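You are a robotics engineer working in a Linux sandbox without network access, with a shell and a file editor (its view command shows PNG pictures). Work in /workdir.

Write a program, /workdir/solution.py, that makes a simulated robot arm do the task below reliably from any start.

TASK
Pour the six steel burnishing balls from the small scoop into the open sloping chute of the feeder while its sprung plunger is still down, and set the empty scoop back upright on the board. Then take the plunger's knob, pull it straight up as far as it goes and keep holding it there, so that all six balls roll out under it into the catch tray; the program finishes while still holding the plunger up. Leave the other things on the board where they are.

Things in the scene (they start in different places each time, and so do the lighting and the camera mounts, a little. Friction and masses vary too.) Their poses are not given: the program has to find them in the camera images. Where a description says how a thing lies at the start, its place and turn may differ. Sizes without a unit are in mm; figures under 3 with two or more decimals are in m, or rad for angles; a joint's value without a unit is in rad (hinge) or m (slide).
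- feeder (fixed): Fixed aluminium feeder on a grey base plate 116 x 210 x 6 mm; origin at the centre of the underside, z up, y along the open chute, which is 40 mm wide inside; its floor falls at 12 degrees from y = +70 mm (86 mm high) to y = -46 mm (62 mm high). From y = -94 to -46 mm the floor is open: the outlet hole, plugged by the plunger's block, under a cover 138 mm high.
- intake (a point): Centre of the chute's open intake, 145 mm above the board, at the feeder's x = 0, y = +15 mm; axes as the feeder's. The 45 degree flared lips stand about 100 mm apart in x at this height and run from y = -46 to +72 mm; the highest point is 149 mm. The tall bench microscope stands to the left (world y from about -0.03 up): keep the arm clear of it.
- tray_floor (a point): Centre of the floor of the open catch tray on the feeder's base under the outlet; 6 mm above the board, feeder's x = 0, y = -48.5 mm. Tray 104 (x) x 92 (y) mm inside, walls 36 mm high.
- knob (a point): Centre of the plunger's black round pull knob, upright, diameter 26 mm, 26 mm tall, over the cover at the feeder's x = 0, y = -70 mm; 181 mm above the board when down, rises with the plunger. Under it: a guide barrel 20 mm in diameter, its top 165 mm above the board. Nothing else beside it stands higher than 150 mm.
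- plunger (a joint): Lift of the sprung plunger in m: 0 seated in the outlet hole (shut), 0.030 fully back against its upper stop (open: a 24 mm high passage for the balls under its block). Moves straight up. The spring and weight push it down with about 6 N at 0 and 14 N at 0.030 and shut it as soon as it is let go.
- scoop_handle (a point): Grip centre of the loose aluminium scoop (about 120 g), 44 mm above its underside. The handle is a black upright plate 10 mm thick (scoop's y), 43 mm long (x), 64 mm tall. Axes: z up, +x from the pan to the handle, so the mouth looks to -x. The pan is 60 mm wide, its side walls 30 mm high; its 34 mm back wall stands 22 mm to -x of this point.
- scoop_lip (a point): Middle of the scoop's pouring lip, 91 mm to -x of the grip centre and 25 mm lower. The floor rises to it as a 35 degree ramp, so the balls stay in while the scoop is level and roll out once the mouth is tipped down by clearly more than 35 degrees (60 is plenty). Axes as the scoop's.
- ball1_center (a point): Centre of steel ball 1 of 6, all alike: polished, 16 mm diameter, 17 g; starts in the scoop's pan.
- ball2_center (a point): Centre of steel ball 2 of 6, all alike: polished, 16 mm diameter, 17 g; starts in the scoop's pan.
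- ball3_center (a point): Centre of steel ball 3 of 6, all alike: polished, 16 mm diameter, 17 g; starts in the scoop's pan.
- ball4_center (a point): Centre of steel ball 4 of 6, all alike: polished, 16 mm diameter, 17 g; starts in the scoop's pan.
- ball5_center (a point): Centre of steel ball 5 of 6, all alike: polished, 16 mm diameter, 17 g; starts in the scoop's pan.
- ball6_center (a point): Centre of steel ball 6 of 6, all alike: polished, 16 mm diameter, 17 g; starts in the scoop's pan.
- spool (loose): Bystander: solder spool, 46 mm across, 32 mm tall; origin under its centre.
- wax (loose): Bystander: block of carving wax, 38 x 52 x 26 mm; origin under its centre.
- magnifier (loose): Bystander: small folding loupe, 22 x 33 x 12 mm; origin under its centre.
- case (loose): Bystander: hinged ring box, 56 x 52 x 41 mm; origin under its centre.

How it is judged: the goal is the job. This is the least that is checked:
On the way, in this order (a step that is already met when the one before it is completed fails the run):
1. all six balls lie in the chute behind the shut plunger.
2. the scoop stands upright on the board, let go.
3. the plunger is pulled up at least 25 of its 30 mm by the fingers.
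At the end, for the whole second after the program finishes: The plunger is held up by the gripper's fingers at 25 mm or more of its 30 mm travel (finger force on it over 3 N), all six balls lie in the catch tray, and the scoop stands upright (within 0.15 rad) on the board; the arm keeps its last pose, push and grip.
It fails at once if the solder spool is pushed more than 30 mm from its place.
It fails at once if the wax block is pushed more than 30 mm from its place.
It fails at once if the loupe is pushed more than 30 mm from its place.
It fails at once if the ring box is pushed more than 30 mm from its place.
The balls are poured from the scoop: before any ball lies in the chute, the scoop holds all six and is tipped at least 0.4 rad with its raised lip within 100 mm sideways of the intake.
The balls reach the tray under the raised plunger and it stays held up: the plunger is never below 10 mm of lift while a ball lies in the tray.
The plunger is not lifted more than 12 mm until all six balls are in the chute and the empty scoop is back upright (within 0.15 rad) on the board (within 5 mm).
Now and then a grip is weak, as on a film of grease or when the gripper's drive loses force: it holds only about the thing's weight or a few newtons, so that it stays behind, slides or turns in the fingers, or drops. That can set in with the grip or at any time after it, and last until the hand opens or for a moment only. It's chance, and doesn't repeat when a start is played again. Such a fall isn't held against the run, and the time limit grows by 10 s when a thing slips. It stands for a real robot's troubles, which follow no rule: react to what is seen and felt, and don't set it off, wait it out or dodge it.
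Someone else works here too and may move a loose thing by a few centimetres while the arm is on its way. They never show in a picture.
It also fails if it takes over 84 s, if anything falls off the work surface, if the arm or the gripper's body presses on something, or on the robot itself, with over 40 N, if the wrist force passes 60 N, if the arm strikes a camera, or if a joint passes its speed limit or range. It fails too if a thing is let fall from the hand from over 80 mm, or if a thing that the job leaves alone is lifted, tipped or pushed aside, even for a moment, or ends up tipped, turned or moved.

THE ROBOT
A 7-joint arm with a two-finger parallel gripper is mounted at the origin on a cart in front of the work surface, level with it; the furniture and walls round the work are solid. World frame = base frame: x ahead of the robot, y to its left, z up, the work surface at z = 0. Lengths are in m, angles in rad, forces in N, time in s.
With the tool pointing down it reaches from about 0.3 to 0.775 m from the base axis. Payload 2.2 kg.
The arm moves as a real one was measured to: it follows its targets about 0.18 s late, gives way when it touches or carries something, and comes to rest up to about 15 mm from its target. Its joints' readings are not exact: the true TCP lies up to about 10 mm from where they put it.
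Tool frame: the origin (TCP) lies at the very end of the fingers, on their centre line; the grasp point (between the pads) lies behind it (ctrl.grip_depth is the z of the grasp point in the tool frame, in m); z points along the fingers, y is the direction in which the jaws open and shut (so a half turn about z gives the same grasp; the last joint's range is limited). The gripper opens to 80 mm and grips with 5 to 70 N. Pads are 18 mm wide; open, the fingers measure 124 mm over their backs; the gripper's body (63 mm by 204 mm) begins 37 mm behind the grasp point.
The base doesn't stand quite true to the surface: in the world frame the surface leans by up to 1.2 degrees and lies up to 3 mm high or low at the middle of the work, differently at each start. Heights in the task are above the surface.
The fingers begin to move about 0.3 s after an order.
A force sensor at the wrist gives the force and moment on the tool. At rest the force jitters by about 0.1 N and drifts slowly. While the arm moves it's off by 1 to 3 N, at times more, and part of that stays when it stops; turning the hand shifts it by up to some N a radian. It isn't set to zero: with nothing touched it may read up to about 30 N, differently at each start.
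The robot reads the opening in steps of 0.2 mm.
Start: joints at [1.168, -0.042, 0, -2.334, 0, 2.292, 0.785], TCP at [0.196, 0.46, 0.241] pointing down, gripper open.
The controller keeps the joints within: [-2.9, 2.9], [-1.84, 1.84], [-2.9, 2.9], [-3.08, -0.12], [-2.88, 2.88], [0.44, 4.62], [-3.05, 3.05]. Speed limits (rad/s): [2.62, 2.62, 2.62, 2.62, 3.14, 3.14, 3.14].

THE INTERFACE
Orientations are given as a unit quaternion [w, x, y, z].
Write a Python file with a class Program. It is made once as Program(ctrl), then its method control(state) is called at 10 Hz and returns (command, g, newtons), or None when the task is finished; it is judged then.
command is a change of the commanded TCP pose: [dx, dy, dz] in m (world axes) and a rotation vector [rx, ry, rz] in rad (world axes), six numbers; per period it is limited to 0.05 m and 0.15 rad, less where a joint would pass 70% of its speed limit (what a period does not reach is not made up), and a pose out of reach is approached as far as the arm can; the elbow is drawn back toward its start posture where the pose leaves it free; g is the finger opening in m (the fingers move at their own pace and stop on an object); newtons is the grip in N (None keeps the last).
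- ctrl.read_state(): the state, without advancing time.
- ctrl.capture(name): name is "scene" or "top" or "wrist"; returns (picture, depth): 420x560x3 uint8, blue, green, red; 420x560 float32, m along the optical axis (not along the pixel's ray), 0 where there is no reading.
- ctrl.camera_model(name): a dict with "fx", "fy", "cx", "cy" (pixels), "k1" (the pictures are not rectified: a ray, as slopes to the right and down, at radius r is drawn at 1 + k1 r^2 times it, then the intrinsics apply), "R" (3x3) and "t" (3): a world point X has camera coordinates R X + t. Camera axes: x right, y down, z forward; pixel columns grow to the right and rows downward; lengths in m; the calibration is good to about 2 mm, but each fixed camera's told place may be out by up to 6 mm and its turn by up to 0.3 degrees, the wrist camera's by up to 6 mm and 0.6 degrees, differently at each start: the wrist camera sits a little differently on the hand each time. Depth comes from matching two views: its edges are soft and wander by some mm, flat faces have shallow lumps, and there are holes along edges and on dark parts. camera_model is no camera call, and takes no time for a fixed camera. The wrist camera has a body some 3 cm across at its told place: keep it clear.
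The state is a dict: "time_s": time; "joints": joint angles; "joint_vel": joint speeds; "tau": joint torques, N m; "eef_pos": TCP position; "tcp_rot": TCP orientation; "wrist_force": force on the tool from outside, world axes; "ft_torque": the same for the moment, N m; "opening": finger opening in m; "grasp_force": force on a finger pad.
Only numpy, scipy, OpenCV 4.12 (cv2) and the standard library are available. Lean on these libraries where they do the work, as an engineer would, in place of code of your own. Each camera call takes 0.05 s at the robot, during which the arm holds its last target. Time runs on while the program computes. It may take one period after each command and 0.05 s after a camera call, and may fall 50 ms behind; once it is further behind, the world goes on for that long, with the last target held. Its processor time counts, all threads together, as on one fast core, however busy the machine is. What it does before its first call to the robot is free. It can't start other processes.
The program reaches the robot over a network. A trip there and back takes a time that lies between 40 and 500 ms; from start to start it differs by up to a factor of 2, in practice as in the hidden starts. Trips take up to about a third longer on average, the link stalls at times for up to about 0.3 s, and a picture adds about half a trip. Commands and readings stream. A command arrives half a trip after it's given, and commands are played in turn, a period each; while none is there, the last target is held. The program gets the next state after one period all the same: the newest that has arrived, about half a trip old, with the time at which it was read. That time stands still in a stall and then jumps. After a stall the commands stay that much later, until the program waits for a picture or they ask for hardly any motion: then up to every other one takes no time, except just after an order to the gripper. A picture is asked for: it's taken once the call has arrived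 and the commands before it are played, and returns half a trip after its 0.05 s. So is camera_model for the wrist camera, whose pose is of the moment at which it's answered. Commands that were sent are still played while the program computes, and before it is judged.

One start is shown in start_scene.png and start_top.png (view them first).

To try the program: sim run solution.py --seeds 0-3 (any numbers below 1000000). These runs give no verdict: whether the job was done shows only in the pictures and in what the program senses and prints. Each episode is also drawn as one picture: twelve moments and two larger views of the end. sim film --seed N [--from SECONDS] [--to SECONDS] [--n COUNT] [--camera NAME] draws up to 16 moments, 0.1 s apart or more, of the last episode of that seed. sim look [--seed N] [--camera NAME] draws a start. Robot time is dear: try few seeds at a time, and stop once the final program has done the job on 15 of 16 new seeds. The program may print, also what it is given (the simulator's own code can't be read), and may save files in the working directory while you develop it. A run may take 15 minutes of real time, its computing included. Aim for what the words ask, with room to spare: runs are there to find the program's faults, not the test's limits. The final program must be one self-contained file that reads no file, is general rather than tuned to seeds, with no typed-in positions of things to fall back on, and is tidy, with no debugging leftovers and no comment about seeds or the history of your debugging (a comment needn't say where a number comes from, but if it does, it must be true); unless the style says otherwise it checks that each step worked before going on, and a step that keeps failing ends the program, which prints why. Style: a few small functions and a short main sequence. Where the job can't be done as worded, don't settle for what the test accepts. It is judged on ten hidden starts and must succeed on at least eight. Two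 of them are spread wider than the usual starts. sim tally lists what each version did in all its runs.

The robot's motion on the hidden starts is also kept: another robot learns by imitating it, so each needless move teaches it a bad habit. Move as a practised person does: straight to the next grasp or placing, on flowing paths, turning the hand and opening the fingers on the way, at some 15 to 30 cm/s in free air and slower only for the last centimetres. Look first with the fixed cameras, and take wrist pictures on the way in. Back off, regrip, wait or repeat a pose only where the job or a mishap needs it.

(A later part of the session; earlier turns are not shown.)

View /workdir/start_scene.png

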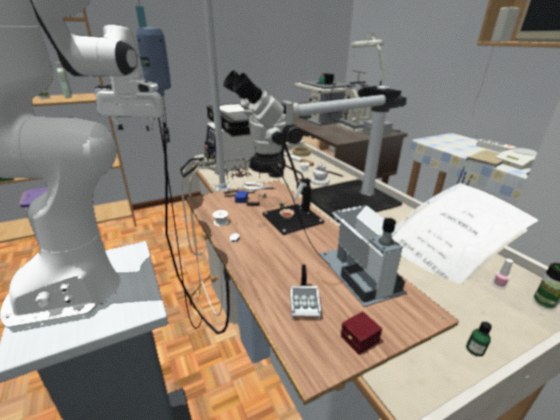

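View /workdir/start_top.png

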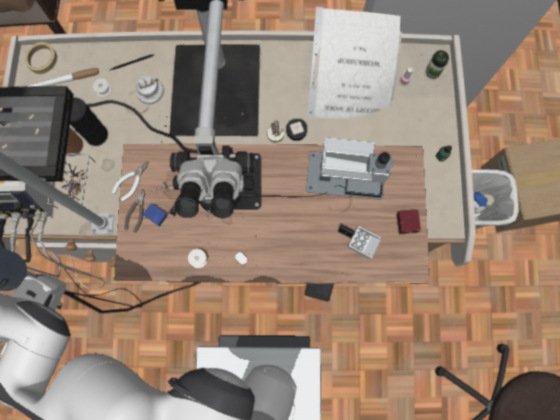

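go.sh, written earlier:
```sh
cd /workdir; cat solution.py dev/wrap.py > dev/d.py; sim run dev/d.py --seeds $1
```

```bash
cd /workdir && cat -n solution.py | sed -n 1,480p
```

```bash
cd /workdir && cat -n solution.py | sed -n 481,1000p
```

```bash
cd /workdir && ls dev; for f in go.sh wrap.py ed.py dbg.py off2.py icp.py lg.py; do echo "=== $f"; cat dev/$f; done
```

```text
     1	"""Pour the balls from the scoop into the feeder, set the scoop down, then pull and hold the plunger.
     2	
     3	Poses are 4x4 matrices in the world frame. The hand's frame sits at the TCP, with z running up the
     4	hand, y along the jaws and x toward the wrist camera. Motions are generators, one step per period.
     5	"""
     6	from collections import deque
     7	from functools import cache
     8	from itertools import product
     9	
    10	import cv2
    11	import numpy as np
    12	from numpy.linalg import inv, norm
    13	from scipy.ndimage import maximum_filter
    14	from scipy.spatial import cKDTree
    15	from scipy.spatial.distance import cdist
    16	from scipy.spatial.transform import Rotation as Rot
    17	
    18	BOARD = np.array([[0.32, -0.45], [0.70, 0.40]])     # extent of the work board
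    19	LANE = [(0.24, 0.34, 0.21), (0.31, 0.15, 0.16), (0.32, -0.04, 0.15)]  # past the front of the microscope
    20	MARGIN = 0.014                                      # wanted gap between robot and surroundings
    21	CELL = 0.004                                        # grid of the height maps
    22	BALLS, BALL_RADIUS = 6, 0.008
    23	KNOB_Y, KNOB_TOP, KNOB_WIDTH = -0.070, 0.194, 0.026
    24	GRIP_FORCE = 70.0
    25	FAST, SLOW, TURN_RATE = 0.25, 0.08, 1.1
    26	TRIM_STEP = np.array([2, 2, 2, 8, 6, 6]) / 1000    # most the trim changes in a period
    27	GOOD_FIT = 0.7
    28	TEST_LIFT = 0.022
    29	TRIES = 5
    30	
    31	
    32	class Mishap(Exception):
    33	    """A step went wrong and may be tried again."""
    34	
    35	
    36	class Failure(Exception):
    37	    """The job cannot go on."""
    38	
    39	
    40	# ---------------------------------------------------------------- poses
    41	
    42	def pose(xyz=(0, 0, 0), yaw=0.0, tilt=(0, 0)):
    43	    """Pose turned by yaw about z, then tilted by a rotation vector in its own xy plane."""
    44	    T = np.eye(4)
    45	    T[:3, :3] = (Rot.from_rotvec([0, 0, yaw]) * Rot.from_rotvec([*tilt, 0])).as_matrix()
    46	    T[:3, 3] = xyz
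    47	    return T
    48	
    49	
    50	def to_vec(T):
    51	    """(x, y, z, yaw, tilt), with the yaw wrapped where the last joint's range ends."""
    52	    R = Rot.from_matrix(T[:3, :3])
    53	    _, _, z, w = R.as_quat()
    54	    yaw = (2 * np.arctan2(z, w) + 2.8) % (2 * np.pi) - 2.8
    55	    return np.r_[T[:3, 3], yaw, (Rot.from_rotvec([0, 0, -yaw]) * R).as_rotvec()[:2]]
    56	
    57	
    58	def to_pose(v):
    59	    return pose(v[:3], v[3], v[4:])
    60	
    61	
    62	def apply(T, points):
    63	    return np.asarray(points) @ T[:3, :3].T + T[:3, 3]
    64	
    65	
    66	def raised(T, height):
    67	    return pose((0, 0, height)) @ T
    68	
    69	
    70	def difference(A, B):
    71	    """Shift and rotation vector, in world axes, that take pose B to pose A."""
    72	    return np.r_[A[:3, 3] - B[:3, 3], Rot.from_matrix(A[:3, :3] @ B[:3, :3].T).as_rotvec()]
    73	
    74	
    75	def within(points, lo, hi):
    76	    return ((points > lo) & (points < hi)).all(axis=1)
    77	
    78	
    79	def thinned(points, cell):
    80	    return points[np.unique((points // cell) @ (1, 1e3, 1e6), return_index=True)[1]]
    81	
    82	
    83	# ---------------------------------------------------------------- shapes (sizes in mm)
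    84	
    85	def face(corner, a, b):
    86	    """Points (m) and normals on the parallelogram spanned by a and b."""
    87	    s, t = np.meshgrid(*(np.linspace(0, 1, int(norm(e) / 2) + 2) for e in (a, b)))
    88	    points = (corner + np.outer(s, a) + np.outer(t, b)) / 1000
    89	    normal = np.cross(a, b)
    90	    return np.hstack([points, np.tile(normal / norm(normal), (len(points), 1))])
    91	
    92	
    93	def block(lo, hi):
    94	    x, y, z = np.diag(np.subtract(hi, lo))
    95	    return np.vstack([face(lo + z, x, y), face(lo, x, z), face(lo + y, x, z), face(lo, y, z), face(lo + x, y, z)])
    96	
    97	
    98	def post(y, r, z0, z1):
    99	    rim = [np.array([r * np.cos(a), y + r * np.sin(a), z0]) for a in np.linspace(0, 2 * np.pi, 17)]
   100	    top = face((-0.7 * r, y - 0.7 * r, z1), (1.4 * r, 0, 0), (0, 1.4 * r, 0))
   101	    return np.vstack([top] + [face(p, q - p, (0, 0, z1 - z0)) for p, q in zip(rim, rim[1:])])
   102	
   103	
   104	class Shape:
   105	    """A thing's sampled surface, the box in which it may hold balls, and the height up to which other things crowd it (m)."""
   106	
   107	    def __init__(self, faces, hollow=None, clutter=-np.inf):
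   108	        self.points, self.normals = np.hsplit(np.vstack(faces), 2)
   109	        self.tree = cKDTree(self.points)
   110	        self.lo, self.hi = self.points.min(axis=0), self.points.max(axis=0)
   111	        self.hollow, self.clutter = hollow, clutter
   112	
   113	    def near(self, T, points, gap):
   114	        return within(apply(inv(T), points), self.lo - gap, self.hi + gap)
   115	
   116	
   117	SIDES = (-1, 1)
   118	SCOOP = Shape(  # origin on the underside, below the grip centre
   119	    [block((-21.5, -5, 2), (21.5, 5, 64)), face((-23.5, -28.5, 0), (0, 57, 0), (0, 0, 34)),
   120	     face((-66, -28.5, 2.5), (43, 0, 0), (0, 57, 0)), face((-66, -28.5, 2.5), (-25, 0, 17), (0, 57, 0))]
   121	    + [face((-91, s * 28.5, 0), (68, 0, 0), (0, 0, 30)) for s in SIDES],
   122	    hollow=((-0.090, -0.026, 0.002), (-0.025, 0.026, 0.028)), clutter=0.022)
   123	FEEDER = Shape(
   124	    [face((-20, -46, 62), (40, 0, 0), (0, 116, 24)), face((-20, 70, 86), (40, 0, 0), (0, 0, 60)),
   125	     block((-24, -98, 102), (24, -43, 138)), face((-24, -98, 6), (48, 0, 0), (0, 0, 96)),
   126	     post(-70, 10, 138, 165), post(-70, 13, 168, 194)]
   127	    + [face((s * 20.5, -98, 50), (0, 170, 0), (0, 0, 71)) for s in SIDES]
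   128	    + [face((s * 23, -48, 121), (0, 120, 0), (s * 27, 0, 27)) for s in SIDES]
   129	    + [face((s * 52, -95, 6), (0, 93, 0), (0, 0, 36)) for s in SIDES],
   130	    hollow=((-0.019, -0.049, 0.060), (0.019, 0.068, 0.112)), clutter=0.022)
   131	LIP = pose((-0.091, 0, 0.019))
   132	
   133	
   134	def fingertips(opening):
   135	    """The faces of the two finger pads that the wrist camera sees."""
   136	    y = 500 * opening
   137	    return Shape([f for s in SIDES for f in (
   138	        face((-9, s * y, 2), (18, 0, 0), (0, 0, 15.8)), face((-9, s * y, 17.8), (18, 0, 0), (0, s * 8, 0)),
   139	        face((9, s * y, 2), (0, s * 14, 0), (0, 0, 15.8)), face((-9, s * (y + 8), 17.8), (18, 0, 0), (0, s * 8, 14)))])
   140	
   141	
   142	# ---------------------------------------------------------------- perception
   143	
   144	def unproject(depth, model, step=1):
   145	    """Depth picture to points in the camera's frame."""
   146	    v, u = np.multiply(np.nonzero(depth[::step, ::step]), step)
   147	    ray = drawn = np.c_[(u - model["cx"]) / model["fx"], (v - model["cy"]) / model["fy"]]
   148	    for _ in range(3):
   149	        ray = drawn / (1 + model["k1"] * (ray ** 2).sum(axis=1, keepdims=True))
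   150	    return np.c_[ray, np.ones(len(ray))] * depth[v, u, None]
   151	
   152	
   153	def camera_pose(model):
   154	    return inv(np.vstack([np.c_[model["R"], model["t"]], [0, 0, 0, 1]]))
   155	
   156	
   157	def without_edges(depth):
   158	    """Drop the readings smeared between a near and a far surface."""
   159	    kernel = np.ones((3, 3), np.uint8)
   160	    jump = cv2.dilate(depth, kernel) - cv2.erode(np.where(depth > 0, depth, np.float32(9)), kernel)
   161	    return np.where(jump < np.minimum(0.03, 0.045 * depth), depth, 0)
   162	
   163	
   164	def fit_board(points):
   165	    """Frame that lies in the board's surface, nearly the world frame."""
   166	    points = points[within(points, [*BOARD[0], -0.025], [*BOARD[1], 0.025])][::3]
   167	    A, keep = np.c_[points[:, :2], np.ones(len(points))], slice(None)
   168	    for tolerance in (0.01, 0.006, 0.004, 0.003):
   169	        a, b, c = plane = np.linalg.lstsq(A[keep], points[keep, 2], rcond=None)[0]
   170	        keep = abs(A @ plane - points[:, 2]) < tolerance
   171	    return pose((0, 0, c), tilt=(b, -a))
   172	
   173	
   174	def relief(points, lo, hi):
   175	    """Height map, as soft as the depth pictures."""
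   176	    heights = np.zeros(np.ceil((hi - lo) / CELL).astype(int), np.float32)
   177	    cells = ((points[:, :2] - lo) // CELL).astype(int)
   178	    keep = within(cells, -1, heights.shape)
   179	    np.maximum.at(heights, tuple(cells[keep].T), points[keep, 2].astype(np.float32))
   180	    return cv2.blur(cv2.dilate(heights, np.ones((3, 3))), (3, 3))
   181	
   182	
   183	def search(shape, board, points):
   184	    """Rough pose of a thing standing on the board, by matching its height map at every yaw."""
   185	    points = apply(inv(board), points)
   186	    points = points[within(points, [*BOARD[0], 0.01], [BOARD[1, 0], 0.08, 0.21])]
   187	    reach = np.full(2, norm(shape.points[:, :2], axis=1).max() + 0.012)
   188	    lo = BOARD[0] - reach
   189	    heights, matches = relief(points, lo, (BOARD[1, 0], 0.03) + reach), []
   190	    for yaw in np.radians(np.arange(0, 360, 12)):
   191	        template = relief(apply(pose(yaw=yaw), shape.points[::3]), -reach, reach)
   192	        mask = cv2.dilate((template > 0).astype(np.float32), np.ones((3, 3)))
   193	        cost, _, cell, _ = cv2.minMaxLoc(cv2.matchTemplate(heights, template, cv2.TM_SQDIFF, mask=mask))
   194	        matches.append((cost / (template ** 2).sum(), *(lo + reach + CELL * np.flip(cell)), yaw))
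   195	    _, x, y, yaw = min(matches)
   196	    return board @ pose((x, y, 0), yaw)
   197	
   198	
   199	SLIDE, SHIFT, UPRIGHT, FREE = [0, 1, 5], [0, 1, 2], [0, 1, 2, 5], [0, 1, 2, 3, 4, 5]
   200	
   201	
   202	def fit(shape, T, points, freedom):
   203	    """Refine a pose by ICP. Returns it with the share of the tall points nearby that it explains."""
   204	    points = thinned(points[shape.near(T, points, 0.022)], 0.0025)
   205	    if len(points) < 100:
   206	        return T, 0.0
   207	    points = points[::len(points) // 1200 + 1]
   208	    for tolerance in np.geomspace(0.02, 0.002, 18):
   209	        local = apply(inv(T), points)
   210	        distance, nearest = shape.tree.query(local)
   211	        offset, tall = local - shape.points[nearest], local[:, 2] > shape.clutter
   212	        normal = np.where(distance[:, None] < 0.002, shape.normals[nearest], offset / (distance[:, None] + 1e-9))
   213	        # The board and the balls would draw a rough pose aside, so low points count only toward the end.
   214	        weight = (tall | (tolerance < 0.004)) / (1 + (distance / tolerance) ** 2)
   215	        J = np.c_[normal, np.cross(local, normal)][:, freedom] * weight[:, None]
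   216	        step = np.zeros(6)
   217	        step[freedom] = np.linalg.lstsq(J, (offset * normal).sum(axis=1) * weight, rcond=1e-3)[0]
   218	        T = T @ pose(step[:3], step[5], step[3:5])
   219	    inside = tall & within(local, shape.lo - 0.006, shape.hi + 0.006)
   220	    return T, np.sum(distance[inside] < 0.003) / max(inside.sum(), 0.08 * len(points))
   221	
   222	
   223	def count_balls(shape, T, points):
   224	    """Balls seen in a thing's hollow: each foreign point is tried as a ball's top, and the best spheres are taken."""
   225	    local = apply(inv(T), points)
   226	    local = thinned(local[within(local, *shape.hollow)], 0.0015)
   227	    local = local[shape.tree.query(local)[0] > 0.004]
   228	    centres = local - (0, 0, BALL_RADIUS)
   229	    distance = cdist(centres, local)
   230	    votes = (abs(distance - BALL_RADIUS) < 0.0012) & (local[:, 2] > centres[:, 2:])
   231	    count = 0
   232	    while votes.size and votes.sum(axis=1).max() >= 24:
   233	        best = votes.sum(axis=1).argmax()
   234	        votes[:, distance[best] < 1.25 * BALL_RADIUS] = False
   235	        votes[norm(centres - centres[best], axis=1) < 1.5 * BALL_RADIUS] = False
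   236	        count += 1
   237	    return count
   238	
   239	
   240	def plunger_lift(feeder, points):
   241	    """Height of the knob's top above its rest."""
   242	    local = apply(inv(feeder), points)
   243	    top = local[within(local, (-0.008, KNOB_Y - 0.008, KNOB_TOP - 0.006), (0.008, KNOB_Y + 0.008, KNOB_TOP + 0.04)), 2]
   244	    return np.median(top) - KNOB_TOP if len(top) > 5 else 0.0
   245	
   246	
   247	# ---------------------------------------------------------------- the arm's body
   248	
   249	LINKS = [pose((a, 0, 0), tilt=(twist * np.pi / 2, 0)) @ pose((0, 0, d)) for a, d, twist in (
   250	    (0, 0.333, 0), (0, 0, -1), (0, 0.316, 1), (0.0825, 0, 1), (-0.0825, 0.384, -1), (0, 0, 1), (0.088, 0, 1))]
   251	FLANGE = pose((0, 0, 0.219), -np.pi / 4, (np.pi, 0))
   252	REST = np.array([0, -0.042, 0, -2.334, 0, 2.292, 0])
   253	EASY_JOINTS = np.array([[-2.7, -1.6, -1.6, -3.02, -1.6, 0.7, -2.9], [2.7, 1.6, 1.6, -0.9, 1.6, 4.1, 2.9]])
   254	JOINT_STEP = 0.05 * np.array([2.62, 2.62, 2.62, 2.62, 3.14, 3.14, 3.14])  # per period: half the speed limit
   255	HAND = 7
   256	BODY = [  # rounded boxes: link, corner, corner, radius
   257	    (4, (-0.055, -0.055, -0.380), (0.055, 0.060, 0.050), 0.045),
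   258	    (4, (-0.055, 0.000, -0.055), (0.055, 0.125, 0.055), 0.040),
   259	    (4, (-0.035, 0.030, -0.200), (0.035, 0.108, 0.000), 0.030),
   260	    (5, (-0.050, -0.050, -0.045), (0.132, 0.082, 0.056), 0.040),
   261	    (HAND, (-0.048, -0.048, 0.112), (0.048, 0.048, 0.220), 0.030),
   262	    (HAND, (-0.032, -0.102, 0.046), (0.032, 0.102, 0.155), 0.012),
   263	    (HAND, (0.064, -0.024, 0.072), (0.104, 0.016, 0.112), 0.015)]
   264	
   265	
   266	def link_poses(q):
   267	    """Poses of the seven links and of the hand."""
   268	    T, poses = np.eye(4), []
   269	    for link, c, s in zip(LINKS, np.cos(q), np.sin(q)):
   270	        T = T @ link @ [[c, -s, 0, 0], [s, c, 0, 0], [0, 0, 1, 0], [0, 0, 0, 1]]
   271	        poses.append(T)
   272	    return np.array(poses + [T @ FLANGE])
   273	
   274	
   275	def step_joints(q, hand, relax=0.05):
   276	    """The joints one period on, as the controller moves them: least motion, the elbow relaxing toward its rest."""
   277	    for pull in (relax * (REST - q) * (0, 1, 1, 1, 1, 1, 0), np.zeros(7)):
   278	        links = link_poses(q)
   279	        axes = links[:7, :3, 2]
   280	        J = np.hstack([np.cross(axes, links[HAND, :3, 3] - links[:7, :3, 3]), axes]).T
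   281	        step = pull + J.T @ np.linalg.solve(J @ J.T + 1e-5 * np.eye(6), difference(hand, links[HAND]) - J @ pull)
   282	        q = q + step / max(1, abs(step).max() / 0.5)
   283	    return q
   284	
   285	
   286	def follow_joints(q, vecs):
   287	    for vec in vecs:
   288	        q = step_joints(q, to_pose(vec))
   289	        yield q
   290	
   291	
   292	def rest_joints(hand):
   293	    """The joints at a pose of the hand once the elbow has relaxed."""
   294	    bearing = np.arctan2(hand[1, 3], hand[0, 3])
   295	    q = np.array([bearing, 0.2, 0, -2.1, 0, 2.3, bearing + np.pi / 4 - to_vec(hand)[3]])
   296	    for _ in range(4):
   297	        q = step_joints(q, hand, 0.5)
   298	    return q
   299	
   300	
   301	class Surroundings:
   302	    """The feeder and whatever else the cameras saw, for checking the arm's way."""
   303	
   304	    def __init__(self, board, feeder, seen):
   305	        self.points = thinned(np.vstack([apply(feeder, FEEDER.points), seen]), 0.007)
   306	        tall = apply(inv(board), self.points)[:, 2] > 0.17
   307	        self.berth = np.where(tall, 0.015, 0.006) * ~FEEDER.near(feeder, self.points, 0.01)
   308	        self.tree = cKDTree(self.points)
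   309	
   310	    def gap_to_box(self, T, lo, hi, radius):
   311	        centre, half = np.add(lo, hi) / 2, np.subtract(hi, lo) / 2
   312	        near = self.tree.query_ball_point(apply(T, centre), norm(half) + 0.03, return_sorted=False)
   313	        if not near:
   314	            return np.inf
   315	        d = abs((self.points[near] - T[:3, 3]) @ T[:3, :3] - centre) - half + radius
   316	        return (norm(np.maximum(d, 0), axis=1) + np.minimum(d.max(axis=1), 0) - radius - self.berth[near]).min()
   317	
   318	    def gap(self, postures, opening, held=None, enough=-np.inf):
   319	        """Least gap over these joint postures; a strained joint counts as a narrow gap.
   320	
   321	        held is the scoop's pose in the hand. The check ends as soon as the gap is below enough.
   322	        """
   323	        y = opening / 2
   324	        boxes = BODY + [(HAND, (-0.009, -y - 0.015, 0), (0.009, y + 0.015, 0.02), 0.003),
   325	                        (HAND, (-0.012, -y - 0.023, 0.02), (0.012, y + 0.023, 0.046), 0.003)]
   326	        least = np.inf
   327	        for q in postures:
   328	            strain = np.maximum(EASY_JOINTS[0] - q, q - EASY_JOINTS[1]).max()
   329	            if strain > 0:
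   330	                least = min(least, 0.005 - 0.05 * strain)
   331	            links = link_poses(q)
   332	            least = min(least, *(self.gap_to_box(links[link], *box) for link, *box in boxes))
   333	            if held is not None:  # the pan may dip closer, into the intake
   334	                least = min(least, self.gap_to_box(links[HAND] @ held, SCOOP.lo, (0.022, 0.03, 0.03), 0.002) + 0.007)
   335	            if least < enough:
   336	                break
   337	        return least
   338	
   339	
   340	# ---------------------------------------------------------------- planning
   341	
   342	def waypoint(T, speed=FAST, turn_rate=TURN_RATE):
   343	    """A pose vector with the pace of the leg that leads to it."""
   344	    return np.r_[to_vec(T), speed, turn_rate]
   345	
   346	
   347	def trajectory(waypoints):
   348	    """One pose vector per period along the waypoints, with rounded corners and soft ends."""
   349	    poses, pace = np.hsplit(np.array(waypoints), [6])
   350	    legs = norm(np.diff(poses, axis=0).reshape(-1, 2, 3), axis=2)
   351	    times = np.r_[0, np.cumsum((legs / pace[1:]).max(axis=1))]
   352	    ticks = np.arange(-0.2, times[-1] + 0.4, 0.1)
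   353	    return np.array([np.convolve(np.interp(ticks, times, c), (0.2, 0.3, 0.3, 0.2), "valid") for c in poses.T]).T
   354	
   355	
   356	def paced(vecs, joints):
   357	    """The same trajectory, slowed where a joint would come near its speed limit."""
   358	    steps = np.diff(list(follow_joints(joints, vecs)), axis=0)
   359	    stretch = np.maximum(1, maximum_filter((abs(steps) / JOINT_STEP).max(axis=1), 3))
   360	    times = np.r_[0, np.cumsum(stretch)]
   361	    return np.array([np.interp(np.arange(0, times[-1] + 1), times, c) for c in vecs.T]).T
   362	
   363	
   364	def rehearse(joints, waypoints, dwell=8):
   365	    """The joints in each period of a move and of a short stay at its end."""
   366	    vecs = paced(trajectory(waypoints), joints)
   367	    return list(follow_joints(joints, [*vecs, *[vecs[-1]] * dwell]))
   368	
   369	
   370	def clearest(options, gap, wanted=MARGIN, floor=0.002):
   371	    """(Gap, option) of the first option with the wanted gap, or else of the widest; no option if all are below floor."""
   372	    widest, best = floor, None
   373	    for option in options:
   374	        found = gap(option, widest)
   375	        if found > widest:
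   376	            widest, best = found, option
   377	        if widest >= wanted:
   378	            break
   379	    return widest, best
   380	
   381	
   382	def plan_route(world, joints, lead, tail, opening, held=None, floor=0.002):
   383	    """(Gap, waypoints) of the quickest clear link from lead to tail, bent above its lower end."""
   384	    *_, joints = follow_joints(joints, trajectory(lead)[:-2])
   385	    order = 1 if lead[-1][2] < tail[0][2] else -1
   386	    low, high = (lead[-1][:6], tail[0][:6])[::order]
   387	    links = []
   388	    for lift, shift, share, over in product((0.02, 0.07, 0.13, 0.19), ((0, 0), (-0.06, 0.01), (-0.03, -0.07)),
   389	                                            (0, 0.3, 0.7), (0, 0.045)):
   390	        bend = low + np.r_[shift, lift, share * (high - low)[3:]]
   391	        crest = [high + np.r_[0.3 * (bend - high)[:2], over, 0.3 * (bend - high)[3:]]] if over else []
   392	        links.append([np.r_[v, FAST, TURN_RATE] for v in [bend, *crest][::order]])
   393	
   394	    def gap(link, enough):
   395	        return world.gap(follow_joints(joints, trajectory([lead[-1], *link, *tail])[1:]), opening, held, enough)
   396	
   397	    links.sort(key=lambda link: len(trajectory([lead[-1], *link, tail[0]])))
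   398	    ends = world.gap([joints, *(rest_joints(to_pose(w[:6])) for w in tail)], opening, held)
   399	    return clearest(links, gap, min(MARGIN, ends) - 0.002, floor)
   400	
   401	
   402	def lead_in(start, goal):
   403	    """First waypoints toward the scoop: from the start posture they pass the microscope, turning the hand."""
   404	    a, b = to_vec(start)[3], to_vec(goal)[3]
   405	    lane = zip(LANE, (0, 0.4, 0.7)) if start[1, 3] > LANE[0][1] else ()
   406	    return [waypoint(start)] + [waypoint(pose(xyz, a + share * (b - a))) for xyz, share in lane]
   407	
   408	
   409	class Grasp:
   410	    """A way to hold the handle: by its faces (turn pi) or by its ends, the hand leaning about the jaws' axis.
   411	
   412	    With a twist the hand comes down askew, and the closing jaws turn the scoop into line.
   413	    """
   414	
   415	    def __init__(self, turn, lean, twist=0.0):
   416	        self.hand = pose((0, 0, 0.050), turn, (0, lean)) @ pose((0, 0, -0.009))
   417	        self.twist = twist
   418	        self.width = 0.010 if turn == np.pi else 0.043
   419	        self.opening = self.width + 0.028
   420	        self.cost = 4 * abs(lean) + 4 * abs(twist)
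   421	
   422	    def on(self, scoop):
   423	        return scoop @ pose(yaw=self.twist) @ self.hand
   424	
   425	
   426	def backed(hand, distance=0.06):
   427	    """The hand drawn back along its axis, by default until it is clear of the scoop."""
   428	    return hand @ pose((0, 0, distance))
   429	
   430	
   431	GRASPS = [Grasp(turn, lean) for turn in (np.pi, np.pi / 2, -np.pi / 2) for lean in (0, -0.2, 0.2, -0.4, 0.4, -0.6, 0.6)]
   432	GRASPS += [Grasp(np.pi, lean, twist) for lean in (0, 0.2, -0.2) for twist in (-0.35, 0.35)]
   433	AIMS = (0.024, 0.010)  # where along the chute the lip goes
   434	POURS = list(product(np.radians([*range(-45, 31, 15), *range(135, 226, 15)]), AIMS))  # with the scoop's yaw
   435	
   436	
   437	def pour_waypoints(feeder, held, pour):
   438	    """Arriving at the intake, the balls about to roll, and the scoop fully tipped.
   439	
   440	    The scoop pours across the chute with its lip down between the flared sides, so that the balls' fall is short.
   441	    """
   442	    yaw, aim = pour
   443	    middle = feeder @ pose((0, aim, 0.011 * abs(np.sin(yaw))), yaw)
   444	    return [waypoint(middle @ pose((short, 0, height), tilt=(0, -tip)) @ inv(held @ LIP), *pace)
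   445	            for short, height, tip, pace in ((0.025, 0.186, 0.25, (0.18, 0.9)), (0, 0.149, 0.62, (0.12, 0.7)),
   446	                                             (0, 0.142, 0.96, (SLOW, 0.45)))]
   447	
   448	
   449	def plan_reach(world, joints, start, hand, opening):
   450	    """(Gap, waypoints to just above the handle, joints once down at it)."""
   451	    if world.gap(map(rest_joints, (hand, backed(hand))), opening) < 0.005:
   452	        return 0, None, None
   453	    lead = lead_in(start, hand)
   454	    tail = [waypoint(backed(hand, 0.062), 0.18), waypoint(backed(hand, 0.045), 0.06), waypoint(hand, 0.05)]
   455	    _, link = plan_route(world, joints, lead, tail, opening)
   456	    if link is None:
   457	        return 0, None, None
   458	    postures = rehearse(joints, lead + link + tail)
   459	    return world.gap(postures, opening), lead + link + tail[:2], postures[-1]
   460	
   461	
   462	def plan_carry(world, joints, hand, feeder, grasp, pour, floor):
   463	    """(Gap, waypoints) from the lifted scoop to the intake; the gap also covers the pour."""
   464	    holding = grasp.width, inv(grasp.hand), floor
   465	    lead = [waypoint(hand), waypoint(raised(hand, TEST_LIFT), 0.03)]
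   466	    tail = pour_waypoints(feeder, inv(grasp.hand), pour)
   467	    arrived, _, tipped = (to_pose(w[:6]) for w in tail)
   468	    if world.gap([rest_joints(tipped)], *holding) <= floor or \
   469	            world.gap(follow_joints(rest_joints(arrived), trajectory(tail)), *holding) <= floor:
   470	        return 0, None
   471	    _, link = plan_route(world, joints, lead, tail[:2], *holding)
   472	    return (world.gap(rehearse(joints, lead + link + tail), *holding), link) if link else (0, None)
   473	
   474	
   475	def plan_pour(world, joints, start, scoop, feeder):
   476	    """The grasp and the pour that keep clear of everything with the least leaning and turning.
   477	
   478	    Returns the grasp, the pour, the way to the handle and the way on to the intake. Where the scoop
   479	    stands too cramped for any grasp that can also pour, the pour and the way on are None.
   480	    """
```

```text
   481	    reach, carry = cache(lambda grasp: plan_reach(world, joints, start, grasp.on(scoop), grasp.opening)), {}
   482	
   483	    def cost(option):
   484	        grasp, (yaw, aim) = option
   485	        taken, poured = to_vec(grasp.on(scoop))[3], to_vec(feeder @ pose(yaw=yaw) @ grasp.hand)[3]
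   486	        turning = abs(poured - taken) + 0.3 * abs(taken - to_vec(start)[3])
   487	        return grasp.cost + turning + 1.2 * abs(np.sin(yaw)) + 30 * abs(aim - AIMS[0])
   488	
   489	    def gap(option, floor):
   490	        grasp, pour = option
   491	        reach_gap, _, at_handle = reach(grasp)
   492	        if reach_gap <= floor:
   493	            return 0
   494	        carry_gap, carry[option] = plan_carry(world, at_handle, grasp.on(scoop), feeder, grasp, pour, floor)
   495	        return min(reach_gap, carry_gap)
   496	
   497	    _, option = clearest(sorted(product(GRASPS, POURS), key=cost), gap, MARGIN - 0.004, floor=0.007)
   498	    if option:
   499	        return *option, reach(option[0])[1], carry[option]
   500	    _, grasp = clearest(sorted(GRASPS, key=lambda g: g.cost), lambda g, _: reach(g)[0])
   501	    if grasp is None:
   502	        raise Failure("there is no room to take the scoop")
   503	    return grasp, None, reach(grasp)[1], None
   504	
   505	
   506	def knob_pose(feeder, yaw):
   507	    """The hand round the knob, turned no further from yaw than its camera needs to look into the chute."""
   508	    return feeder @ pose((0, KNOB_Y, KNOB_TOP - 0.022), np.clip(yaw - to_vec(feeder)[3], 1.4, 1.75))
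   509	
   510	
   511	def plan_place(world, board, home, grasp, held, yaws):
   512	    """A free place for the scoop near its home, with the hand's yaw between the two given."""
   513	    middle, options = np.array([-0.035, 0, 0]), []
   514	    centre = apply(inv(board) @ home, middle)
   515	    corners = [(x, y, 0) for x in (SCOOP.lo[0], SCOOP.hi[0]) for y in (SCOOP.lo[1], SCOOP.hi[1])]
   516	    steps = np.arange(-0.12, 0.121, 0.03)
   517	    for yaw in np.mean(yaws) + 0.45 * np.arange(-4, 5):
   518	        turned = pose(yaw=yaw - to_vec(inv(held))[3]) @ pose(-middle)
   519	        for shift in product(steps, steps):
   520	            place = turned.copy()
   521	            place[:2, 3] += centre[:2] + shift
   522	            if within(apply(place, corners)[:, :2], BOARD[0] + 0.025, BOARD[1] - 0.025).all():
   523	                options.append((norm(shift) + 0.03 * abs(yaw - np.array(yaws)).max(), board @ place))
   524	
   525	    def gap(option, enough):
   526	        hand = option[1] @ inv(held)
   527	        return world.gap(map(rest_joints, (hand, backed(hand))), grasp.opening, held, enough + 0.012) - 0.012
   528	
   529	    _, option = clearest(sorted(options, key=lambda o: o[0]), gap)
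   530	    if option is None:
   531	        raise Failure("there is no free place for the scoop")
   532	    return option[1]
   533	
   534	
   535	# ---------------------------------------------------------------- the robot
   536	
   537	class Robot:
   538	    """Follows trajectories, works the gripper and takes pictures."""
   539	
   540	    def __init__(self, ctrl):
   541	        self.ctrl, self.state = ctrl, ctrl.read_state()
   542	        self.sent = self.hand()
   543	        self.recent = deque([to_vec(self.sent)] * 2, maxlen=8)
   544	        self.trim = np.zeros(6)
   545	        self.opening, self.holding = self.state["opening"], None
   546	        self.mount = inv(self.hand()) @ camera_pose(ctrl.camera_model("wrist"))
   547	        self.models = {name: ctrl.camera_model(name) for name in ("scene", "top", "wrist")}
   548	        points = apply(self.mount, unproject(ctrl.capture("wrist")[1], self.models["wrist"], 2))
   549	        error, share = fit(fingertips(self.opening), np.eye(4), points, SHIFT)
   550	        if share < 0.7:
   551	            raise Failure("the wrist camera does not see the fingers")
   552	        self.mount = inv(error) @ self.mount
   553	
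   554	    def joints(self):
   555	        return np.array(self.state["joints"])
   556	
   557	    def hand(self):
   558	        return link_poses(self.joints())[HAND]
   559	
   560	    def target(self):
   561	        return to_pose(self.recent[-1])
   562	
   563	    def force(self):
   564	        return np.array(self.state["wrist_force"])
   565	
   566	    def gripping_firmly(self):
   567	        return self.state["grasp_force"] > GRIP_FORCE / 2
   568	
   569	    def step(self, vec=None, trim=True):
   570	        """One period. In slow motion the trim takes up how far the arm lies off its recent targets."""
   571	        self.recent.append(self.recent[-1] if vec is None else vec)
   572	        recent = np.array(self.recent)
   573	        if trim and (norm(np.diff(recent[-5:], axis=0).reshape(-1, 2, 3), axis=2) < (0.013, 0.06)).all():
   574	            errors = np.linspace(recent[:-1], recent[1:], 10).reshape(-1, 6) - to_vec(self.hand())
   575	            error = errors[norm(errors * (1, 1, 1, 0.15, 0.15, 0.15), axis=1).argmin()]
   576	            self.trim = np.clip(self.trim + np.clip(0.18 * error, -TRIM_STEP, TRIM_STEP), -20 * TRIM_STEP, 20 * TRIM_STEP)
   577	        target = to_pose(self.recent[-1] + self.trim)
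   578	        command, self.sent = difference(target, self.sent), target
   579	        yield command, self.opening, GRIP_FORCE
   580	        if self.holding and abs(self.state["opening"] - self.holding) > 0.004:
   581	            self.holding = None
   582	            raise Mishap("the grip was lost")
   583	
   584	    def wait(self, periods, trim=False):
   585	        for _ in range(periods):
   586	            yield from self.step(trim=trim)
   587	
   588	    def move(self, waypoints, guard=np.inf, trim=True):
   589	        """Follow the waypoints; a push of more than guard newtons stops the move."""
   590	        before = self.force()
   591	        for vec in paced(trajectory([waypoint(self.target()), *waypoints]), self.joints()):
   592	            yield from self.step(vec, trim)
   593	            if norm(self.force() - before) > guard:
   594	                self.recent.append(to_vec(self.hand()))
   595	                raise Mishap("the hand ran into something")
   596	
   597	    def grip(self, width):
   598	        """Let the arm settle, close the fingers and check that they stop at the expected width."""
   599	        for _ in range(20):
   600	            if norm(difference(self.target(), self.hand())[:3]) < 0.012:
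   601	                break
   602	            yield from self.step()
   603	        self.opening = 0.0
   604	        for period in range(20):
   605	            last = self.state["opening"]
   606	            yield from self.step(trim=period < 4)
   607	            if self.state["grasp_force"] > 1 and abs(self.state["opening"] - last) < 0.002 \
   608	                    and abs(self.state["opening"] - width) < 0.003:
   609	                self.holding = self.state["opening"]
   610	                return
   611	        raise Mishap(f"the fingers closed to {self.state['opening'] * 1000:.0f} mm, not {width * 1000:.0f} mm")
   612	
   613	    def release(self, opening):
   614	        self.opening, self.holding = opening, None
   615	        for _ in range(15):
   616	            if self.state["opening"] > opening - 0.012:
   617	                return
   618	            yield from self.step(trim=False)
   619	        raise Failure("the fingers do not open")
   620	
   621	    def look(self):
   622	        """The hand's pose and the points its camera sees, without the fingers."""
   623	        depth = without_edges(self.ctrl.capture("wrist")[1])
   624	        self.state = self.ctrl.read_state()
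   625	        hand = link_poses(self.joints() - 0.08 * np.array(self.state["joint_vel"]))[HAND]
   626	        points = apply(self.mount, unproject(depth, self.models["wrist"], 2))
   627	        y = self.state["opening"] / 2
   628	        fingers = within(np.c_[points[:, 0], abs(points[:, 1]), points[:, 2]],
   629	                         (-0.016, y - 0.002, -0.004), (0.016, y + 0.03, 0.06))
   630	        return hand, apply(hand, points[~fingers])
   631	
   632	    def view(self, name):
   633	        """A fixed camera's points: all of them, and those clear of smeared edges."""
   634	        depth, model = self.ctrl.capture(name)[1], self.models[name]
   635	        return [apply(camera_pose(model), unproject(d, model, step)) for d, step in ((depth, 1), (without_edges(depth), 2))]
   636	
   637	
   638	# ---------------------------------------------------------------- the job
   639	
   640	class Program:
   641	    def __init__(self, ctrl):
   642	        self.ctrl, self.robot = ctrl, None
   643	        self.moved_out = self.poured = self.drawn = False
   644	        self.steps = self.main()
   645	
   646	    def control(self, state):
   647	        if self.robot:
   648	            self.robot.state = state
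   649	        return next(self.steps, None)
   650	
   651	    def main(self):
   652	        try:
   653	            self.robot = Robot(self.ctrl)
   654	            self.survey()
   655	            yield from self.retry(self.empty_scoop, self.recover_scoop)
   656	            yield from self.retry(self.pull_plunger, self.let_go_of_knob)
   657	            print("Done: the balls have left the chute and the plunger is held up.")
   658	        except (Failure, Mishap) as reason:
   659	            print(f"Stopped: {reason}.")
   660	
   661	    def retry(self, attempt, recover):
   662	        for _ in range(TRIES):
   663	            try:
   664	                return (yield from attempt())
   665	            except Mishap as reason:
   666	                print(f"At {self.robot.state['time_s']:.1f} s: {reason}.")
   667	                yield from recover()
   668	        raise Failure(f"{attempt.__name__} went wrong {TRIES} times")
   669	
   670	    # -- finding things
   671	
   672	    def survey(self):
   673	        """Find the board, the feeder, the scoop and everything else with the fixed cameras."""
   674	        (scene, scene_sharp), (top, top_sharp) = self.robot.view("scene"), self.robot.view("top")
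   675	        self.board = fit_board(scene)
   676	        level = self.board @ inv(fit_board(top))
   677	        both = np.vstack([scene, apply(level, top)])
   678	        self.feeder, feeder_share = fit(FEEDER, search(FEEDER, self.board, both), scene, SLIDE)
   679	        self.scoop, scoop_share = fit(SCOOP, search(SCOOP, self.board, both), scene, SLIDE)
   680	        if min(feeder_share, scoop_share) < 0.3:
   681	            raise Failure("the feeder or the scoop is not to be seen")
   682	        self.seen = np.empty((0, 3))
   683	        sharp = np.vstack([scene_sharp, apply(level, top_sharp)])
   684	        self.note_obstacles(sharp[~SCOOP.near(self.scoop, sharp, 0.02)], 0.6)
   685	
   686	    def note_obstacles(self, points, ceiling):
   687	        keep = within(apply(inv(self.board), points), (0.33, -0.6, 0.015), (0.85, 0.25, ceiling))
   688	        self.seen = np.vstack([self.seen, points[keep & ~FEEDER.near(self.feeder, points, 0.025)]])
   689	        self.world = Surroundings(self.board, self.feeder, self.seen)
   690	
   691	    def spot_scoop(self):
   692	        """The standing scoop's pose, roughly, from the scene camera."""
   693	        scene, _ = self.robot.view("scene")
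   694	        scene = apply(self.board @ inv(fit_board(scene)), scene)
   695	        scoop, share = fit(SCOOP, self.scoop, scene, SLIDE)
   696	        if share < 0.8:
   697	            low = scene[(apply(inv(self.board), scene)[:, 2] < 0.075) & ~FEEDER.near(self.feeder, scene, 0.005)]
   698	            scoop, share = fit(SCOOP, search(SCOOP, self.board, low), scene, SLIDE)
   699	        if share < 0.55:
   700	            raise Failure("the scoop does not stand upright on the board")
   701	        return scoop
   702	
   703	    def find_scoop(self):
   704	        """Locate the standing scoop from close by. True if it is where it was expected."""
   705	        _, points = self.robot.look()
   706	        scoop, share = fit(SCOOP, self.scoop, points, UPRIGHT)
   707	        if share < GOOD_FIT:
   708	            rough = self.spot_scoop()
   709	            scoop, share = fit(SCOOP, rough, points, UPRIGHT)
   710	            if share < GOOD_FIT:
   711	                self.scoop = rough
   712	                return False
   713	        shift, turn = np.split(difference(scoop, self.scoop), 2)
   714	        self.scoop = scoop
   715	        if norm(shift[:2]) > 0.016 or norm(turn) > 0.2:
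   716	            return False
   717	        # So small an offset is the cameras' and joints' error, which the neighbouring things share.
   718	        self.board, self.feeder = raised(self.board, shift[2]), pose(shift) @ self.feeder
   719	        self.seen = self.seen + shift
   720	        self.world = Surroundings(self.board, self.feeder, self.seen)
   721	        return True
   722	
   723	    def find_feeder(self, points):
   724	        feeder, share = fit(FEEDER, self.feeder, points, UPRIGHT)
   725	        if share < GOOD_FIT:
   726	            raise Mishap("the feeder is not seen clearly")
   727	        self.feeder = feeder
   728	
   729	    def find_held(self, hand, points):
   730	        """Measure the scoop's pose in the hand, also if it has swung round the pads."""
   731	        for swing in (0, 0.25, 0.5, 0.75, 1.0):
   732	            pivot = pose((0, 0, 0.05))
   733	            scoop, share = fit(SCOOP, hand @ self.held @ pivot @ pose(tilt=(0, -swing)) @ inv(pivot), points, FREE)
   734	            if share > GOOD_FIT:
   735	                self.held = inv(hand) @ scoop
   736	                return True
   737	        return False
   738	
   739	    def check_held(self):
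   740	        """Make sure by eye that the scoop is in the hand. Returns the hand's pose and the points seen."""
   741	        hand, points = self.robot.look()
   742	        if not self.find_held(hand, points):
   743	            raise Mishap("the scoop is not in the hand")
   744	        return hand, points
   745	
   746	    # -- the scoop
   747	
   748	    def empty_scoop(self):
   749	        while not self.poured:
   750	            carry = yield from self.reach_scoop()
   751	            yield from self.lift_scoop()
   752	            if carry:
   753	                yield from self.robot.move([*carry, pour_waypoints(self.feeder, self.held, self.way)[0]])
   754	                yield from self.pour()
   755	            else:
   756	                yield from self.move_scoop_out()
   757	
   758	    def reach_scoop(self):
   759	        """Bring the open fingers round the handle. Returns the way on from there to the intake."""
   760	        robot = self.robot
   761	        for _ in range(TRIES):
   762	            self.grasp, self.way, route, carry = plan_pour(self.world, robot.joints(), robot.target(), self.scoop, self.feeder)
   763	            robot.opening = self.grasp.opening
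   764	            yield from robot.move(route)
   765	            if self.find_scoop():
   766	                hand = self.grasp.on(self.scoop)
   767	                yield from robot.move([waypoint(backed(hand, 0.03), SLOW), waypoint(hand, SLOW)], guard=9)
   768	                return carry
   769	        raise Failure("the scoop does not stay in its place")
   770	
   771	    def lift_scoop(self):
   772	        """Grip, and make sure just off the board that the grip holds; if not, put it back and grip afresh."""
   773	        robot = self.robot
   774	        for _ in range(TRIES):
   775	            self.held, down = inv(self.grasp.hand), robot.target()
   776	            self.scoop = down @ self.held
   777	            yield from robot.grip(self.grasp.width)
   778	            yield from robot.move([waypoint(raised(down, TEST_LIFT), SLOW)])
   779	            self.check_held()
   780	            slide, swing = norm(difference(inv(self.held), self.grasp.hand).reshape(2, 3), axis=1)
   781	            if slide < 0.009 and swing < 0.1 and robot.gripping_firmly():
   782	                return
   783	            print(f"At {robot.state['time_s']:.1f} s: the grip on the scoop is weak.")
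   784	            robot.holding = None
   785	            yield from robot.move([waypoint(down, SLOW)], trim=False)
   786	            yield from robot.release(self.grasp.opening)
   787	            if not self.find_scoop():
   788	                raise Mishap("the scoop has shifted")
   789	            yield from robot.move([waypoint(self.scoop @ self.grasp.hand, SLOW)], guard=9)
   790	        raise Failure("the grip on the scoop stays weak")
   791	
   792	    def move_scoop_out(self):
   793	        """Carry a cramped scoop into the open, where it can be taken in a way that pours."""
   794	        if self.moved_out:
   795	            raise Failure("there is no way to take the scoop and pour")
   796	        self.moved_out = True
   797	        self.scoop = pose((-0.06, -0.06, 0)) @ self.scoop
   798	        yield from self.set_down(self.plan_set_down([]))
   799	        yield from self.robot.move([waypoint(backed(self.robot.target()), 0.15)])
   800	
   801	    def pour(self):
   802	        robot = self.robot
   803	        hand, points = self.check_held()
   804	        self.find_feeder(points[~SCOOP.near(hand @ self.held, points, 0.005)])
   805	        arrival, brink, tipped = pour_waypoints(self.feeder, self.held, self.way)
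   806	        yield from robot.move([brink, tipped])
   807	        yield from robot.wait(2, trim=True)
   808	        way_down = self.plan_set_down([np.r_[w[:6], FAST, TURN_RATE] for w in (brink, arrival)])
   809	        for _ in range(TRIES):
   810	            hand, points = self.check_held()
   811	            if count_balls(SCOOP, hand @ self.held, points) == 0:
   812	                self.poured = True
   813	                return (yield from self.set_down(way_down))
   814	            lip = robot.target() @ self.held @ LIP
   815	            yield from robot.move([waypoint(lip @ pose(tilt=(0, -0.05)) @ inv(self.held @ LIP), SLOW, 0.45)])
   816	        raise Failure("balls stay in the scoop")
   817	
   818	    def plan_set_down(self, lead):
   819	        """Look for a free place on the board, and return the waypoints to it."""
   820	        lead = [waypoint(self.robot.target()), *lead]
   821	        self.note_obstacles(self.robot.view("scene")[1], 0.07)
   822	        yaws = lead[-1][3], to_vec(knob_pose(self.feeder, lead[-1][3]))[3]
   823	        self.scoop = plan_place(self.world, self.board, self.scoop, self.grasp, self.held, yaws)
   824	        hand = self.scoop @ inv(self.held)
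   825	        tail = [waypoint(raised(hand, 0.025), 0.2), waypoint(raised(hand, -0.003), 0.06)]
   826	        return self.route(lead, tail, self.grasp.width, self.held)
   827	
   828	    def route(self, lead, tail, opening, held=None):
   829	        _, link = plan_route(self.world, self.robot.joints(), lead, tail, opening, held, floor=-0.015)
   830	        if link is None:
   831	            raise Failure("there is no free way for the arm")
   832	        return lead[1:] + link + tail
   833	
   834	    def set_down(self, waypoints):
   835	        yield from self.robot.move(waypoints)
   836	        yield from self.robot.release(self.grasp.opening)
   837	
   838	    def recover_scoop(self):
   839	        """Put the scoop down if it is still in the hand, draw back and find it again."""
   840	        robot = self.robot
   841	        aloft = robot.target()[2, 3] > 0.1
   842	        if aloft and robot.opening == 0 and robot.state["opening"] > 0.007 and self.find_held(*robot.look()):
   843	            yield from robot.move(self.plan_set_down([waypoint(raised(robot.target(), 0.03))]))
   844	        yield from robot.release(self.grasp.opening)
   845	        if robot.target()[2, 3] < 0.1:
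   846	            yield from robot.move([waypoint(backed(robot.target(), 0.05), 0.15)])
   847	        else:
   848	            yield from robot.wait(8)
   849	        self.find_scoop()
   850	
   851	    # -- the plunger
   852	
   853	    def pull_plunger(self):
   854	        yield from self.reach_knob()
   855	        yield from self.robot.grip(KNOB_WIDTH)
   856	        yield from self.pull()
   857	        for _ in range(TRIES):
   858	            yield from self.robot.wait(6)
   859	            _, points = self.robot.look()
   860	            self.find_feeder(points)
   861	            if plunger_lift(self.feeder, points) < 0.027:
   862	                raise Mishap("the plunger is not fully up")
   863	            if count_balls(FEEDER, self.feeder, points) == 0:
   864	                return
   865	        raise Failure("balls stay in the chute")
   866	
   867	    def reach_knob(self):
   868	        robot = self.robot
   869	        hand = knob_pose(self.feeder, to_vec(robot.target())[3])
   870	        if norm(difference(hand, robot.target())[:2]) > 0.02:
   871	            lead = [waypoint(robot.target()), waypoint(backed(robot.target()), 0.15)]
   872	            tail = [waypoint(backed(hand, 0.052), 0.2), waypoint(backed(hand, 0.036), 0.06)]
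   873	            route = self.route(lead, tail, robot.opening)
   874	            robot.opening = max(robot.opening, KNOB_WIDTH + 0.026)
   875	            yield from robot.move(route)
   876	        self.check_ready()
   877	        hand = knob_pose(self.feeder, to_vec(hand)[3])
   878	        way = [hand] if robot.target()[2, 3] < hand[2, 3] + 0.027 else [backed(hand, 0.027), hand]
   879	        yield from robot.move([waypoint(T, SLOW) for T in way], guard=9)
   880	
   881	    def check_ready(self):
   882	        """The plunger may only be drawn with all balls behind it and the scoop standing."""
   883	        _, points = self.robot.look()
   884	        self.find_feeder(points)
   885	        if self.drawn:
   886	            return
   887	        balls = count_balls(FEEDER, self.feeder, points)
   888	        if balls < BALLS:
   889	            raise Mishap(f"only {balls} balls are seen in the chute")
   890	        self.spot_scoop()
   891	
   892	    def pull(self):
   893	        """Draw the knob up until its stop is felt; the arm gives way, so the target leads the hand."""
   894	        robot = self.robot
   895	        before, bottom, vec = robot.force(), robot.hand()[2, 3], to_vec(robot.target())
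   896	        self.drawn = True
   897	        for _ in range(30):
   898	            rise, pull = robot.hand()[2, 3] - bottom, (before - robot.force())[2]
   899	            if rise < 0.012 and not robot.gripping_firmly():
   900	                raise Mishap("the grip on the knob is weak")
   901	            if rise > 0.045:
   902	                raise Mishap("the knob slides out of the fingers")
   903	            if pull > (19 if rise > 0.024 else 30):
   904	                return
   905	            vec = vec + np.r_[self.feeder[:3, 2] * (0.005 if rise < 0.015 else 0.003), 0, 0, 0]
   906	            yield from robot.step(vec, trim=False)
   907	        raise Mishap("the plunger's stop is not felt")
   908	
   909	    def let_go_of_knob(self):
   910	        """Ease any pull before opening, so that the hand does not spring up; if the hand is empty, draw it back."""
   911	        robot = self.robot
   912	        robot.holding = None
   913	        if robot.opening == 0:
   914	            yield from robot.move([waypoint(robot.hand())], trim=False)
   915	            yield from robot.release(KNOB_WIDTH + 0.026)
   916	        else:
   917	            above = backed(knob_pose(self.feeder, to_vec(robot.target())[3]), 0.036)
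   918	            yield from robot.move([waypoint(above, SLOW)])
```

```text
A.png
B.png
R.pkl
S.png
T.png
W.pkl
arm.py
c0.pkl
c1.pkl
c10.pkl
c11.pkl
c12.pkl
c13.pkl
c14.pkl
c15.pkl
c16.pkl
c17.pkl
c18.pkl
c19.pkl
c2.pkl
c20.pkl
c21.pkl
c22.pkl
c23.pkl
c24.pkl
c25.pkl
c26.pkl
c27.pkl
c28.pkl
c29.pkl
c3.pkl
c30.pkl
c31.pkl
c32.pkl
c33.pkl
c34.pkl
c35.pkl
c36.pkl
c37.pkl
c38.pkl
c39.pkl
c4.pkl
c5.pkl
c6.pkl
c7.pkl
c8.pkl
c9.pkl
cap.py
cb.py
cb2.py
d.py
dbg.py
e1.py
e2.py
e3.py
e4.py
e5.py
e6.py
e7.py
e8.py
e9.py
ed.py
f.py
fing.pkl
g.py
go.sh
icp.py
id.py
k.py
l2.py
l3.py
lg.py
m.py
ns.py
o0.txt
o1.txt
o2.txt
o3.txt
off.py
off2.py
off3.py
per.py
pg.py
r1899.pkl
r312.pkl
r4284.pkl
r9465.pkl
sec.py
sp.py
t1.py
t2.py
t3.py
v.py
wrap.py
x.pkl
x.py
x1.pkl
=== go.sh
cd /workdir; cat solution.py dev/wrap.py > dev/d.py; sim run dev/d.py --seeds $1
=== wrap.py

import pickle as _pk, sys as _sys, os as _os
_P=Program;_fit=fit;_cb=count_balls;_pl=plunger_lift;_R=[];_CUR=[None]
def _t(): return f"{_CUR[0].robot.state['time_s']:.1f}" if _CUR[0].robot else '0'
def fit(shape,T,points,fr):
    r=_fit(shape,T,points,fr);n='S' if shape is SCOOP else 'F' if shape is FEEDER else 'fing'
    print(_t(),_sys._getframe(1).f_code.co_name,n,f'{r[1]:.2f}',(difference(r[0],T)*1000).round().astype(int));return r
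def count_balls(shape,T,points):
    r=_cb(shape,T,points);print('   balls',r);_R.append(('S' if shape is SCOOP else 'F',T,points[shape.near(T,points,.01)].astype('f4'),r));return r
def plunger_lift(f,p):
    r=_pl(f,p);print('   lift',round(r,4));return r
class _C:
    def __init__(s,c):s.c=c;s.pics=[]
    def __getattr__(s,n):return getattr(s.c,n)
    def capture(s,n):
        r=s.c.capture(n);s.pics.append((n,r,s.c.read_state()));return r
class Program(_P):
    def __init__(s,c):
        _CUR[0]=s;s.log=[];super().__init__(_C(c))
    def control(s,st):
        r=super().control(st)
        if s.robot:s.log.append((st,s.robot.recent[-1],s.robot.trim.copy(),s.robot.opening))
        if r is None:
            tag=f"{int(abs(s.log[0][0]['wrist_force'][0])*1e3)}";print('tag',tag,'grasp',to_vec(s.grasp.hand)[[3,5]].round(1),s.way,'F',to_vec(s.feeder)[:2].round(3))
            _pk.dump((s.log,s.ctrl.pics,_R,s.robot.models,s.robot.mount),open(f'/workdir/dev/r{tag}.pkl','wb'))
        return r
=== ed.py
s=open('/workdir/solution.py').read()
def rep(a,b,new):
    global s
    i=s.index(a);j=s.index(b,i) if b else len(s);s=s[:i]+new+s[j:]
def sub(a,b):
    global s
    assert a in s,a
    s=s.replace(a,b)
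def save(): open('/workdir/solution.py','w').write(s)
=== dbg.py
import sys,pickle,time; sys.path.insert(0,'.')
from solution import *
import solution as so
np.set_printoptions(precision=3,suppress=True,linewidth=200)
W=pickle.load(open('dev/W.pkl','rb'));Q0=np.array([1.168,-.042,0,-2.334,0,2.292,.785]);H=link_poses(Q0)[7]
=== off2.py
from dbg import *
for i in (map(int,sys.argv[1:]) if sys.argv[1:] else range(40)):
    B,F,S,ob=W[i];w=Surroundings(B,F,ob);t=[time.process_time()];q=Q0
    print(i,to_vec(S)[[0,1,3]],end=' ')
    def run(wp,o,h=None):
        global q
        r=trajectory(wp);n=len(r);r=paced(r,q);Q=list(follow_joints(q,r));q=Q[-1];print(n,len(r),np.round(w.gap(Q,o,h)*1e3),end=' | ')
    def rt(lead,tail,o,h=None):
        _,l=plan_route(w,q,lead,tail,o,h);t.append(time.process_time())
        if l is None:raise Failure('noroute')
        run(lead+l+tail,o,h)
    try:
        g,p,r1,r2=plan_pour(w,Q0,H,S,F);t.append(time.process_time());held=inv(g.hand);h=g.on(S)
        print('G',to_vec(g.hand)[[3,5]],g.twist,p and (int(np.degrees(p[0]).round()),p[1]),end=' ')
        run(r1+[waypoint(h,.04)],g.opening)
        if p is None:print(np.diff(t).round(1));continue
        pp=pour_waypoints(F,held,p)
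        run([waypoint(h),waypoint(raised(h,.022),.02)]+r2+pp,g.width,held)
        y=pp[0][3];Pl=plan_place(w,B,S,g,held,(y,to_vec(knob_pose(F,y))[3]));t.append(time.process_time());h=Pl@g.hand
        rt([np.r_[x[:6],.25,1.1] for x in pp[::-1]],[waypoint(raised(h,.025)),waypoint(h)],g.width,held)
        rt([waypoint(h),waypoint(backed(h))],[waypoint(backed(knob_pose(F,to_vec(h)[3]),.045))],g.opening)
        print(np.diff(t).round(1))
    except Failure as e:print(e)
=== icp.py
from dbg import *
import glob
rng=np.random.default_rng(0)
for f in glob.glob('dev/r[0-9]*.pkl'):
    log,pics,R,models,mount=pickle.load(open(f,'rb'))
    n,(im,dep),st=pics[3];hand=link_poses(st['joints'])[7]
    sc=apply(camera_pose(models['scene']),unproject(pics[1][1][1],models['scene']));B=fit_board(sc);S=fit(SCOOP,search(SCOOP,B,sc),sc,SLIDE)[0]
    for d in (without_edges(dep),):
        P=apply(mount,unproject(d,models['wrist'],2));y=st['opening']/2;P=apply(hand,P[~within(np.c_[P[:,0],abs(P[:,1]),P[:,2]],(-.016,y-.002,-.004),(.016,y+.03,.06))])
        T0,q=fit(SCOOP,S,P,UPRIGHT);T0,q=fit(SCOOP,T0,P,UPRIGHT);o=[]
        for k in range(30):
            T,q=fit(SCOOP,T0@pose(rng.uniform(-1,1,3)*(.014,.014,.007),rng.uniform(-.15,.15)),P,UPRIGHT);e=difference(T,T0);o.append((round(q,2),round(norm(e[:3])*1e3),round(abs(e[5])*1e3)))
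        print(f,[tuple(map(float,x)) for x in sorted(o)[:5]+sorted(o)[15:16]],np.max(o,0))
    for n,(im,dep),st in pics[4:]:
      if n=='wrist' and st['grasp_force']>5 and abs(st['opening']-.025)>.003:
        P=apply(mount,unproject(without_edges(dep),models['wrist'],2));y=st['opening']/2;P=P[~within(np.c_[P[:,0],abs(P[:,1]),P[:,2]],(-.016,y-.002,-.004),(.016,y+.03,.06))]
        g={'312':Grasp(np.pi,.6),'1899':Grasp(-np.pi/2,-.2)}.get(f[5:-4],GRASPS[0]);fr=[0,1,2,4] if g.width<.02 else [0,1,2,3]
        T0,q=fit(SCOOP,inv(g.hand),P,fr);o=[];t=time.process_time()
        for k in range(20):
            tl=rng.uniform(-.15,.15);T,q2=fit(SCOOP,T0@pose(rng.uniform(-1,1,3)*(.006,.003,.012),0,(0,tl) if g.width<.02 else (tl,0)),P,fr);e=difference(T,T0);o.append((round(q2,2),round(norm(e[:3])*1e3),round(norm(e[3:])*1e3)))
        print('   held',round(q,2),(difference(T0,inv(g.hand))*1e3).round(),np.min(o,0),np.max(o,0),round((time.process_time()-t)/20,3))
=== lg.py
from dbg import *
log,pics,R,_,_=pickle.load(open(f'dev/r{sys.argv[1]}.pkl','rb'))
for st,ref,trim,op in log:
    if float(sys.argv[2])<=st['time_s']<=float(sys.argv[3]):
        print(f"{st['time_s']:.2f}",(ref*1e3).round().astype(int),((to_vec(link_poses(st['joints'])[7])-ref)*1e3).round().astype(int),(trim*1e3).round().astype(int),f"{op*1e3:.0f} {st['opening']*1e3:.1f} {st['grasp_force']:.1f}",(st['wrist_force']-log[0][0]['wrist_force']).round(1),st['ft_torque'].round(2))
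```

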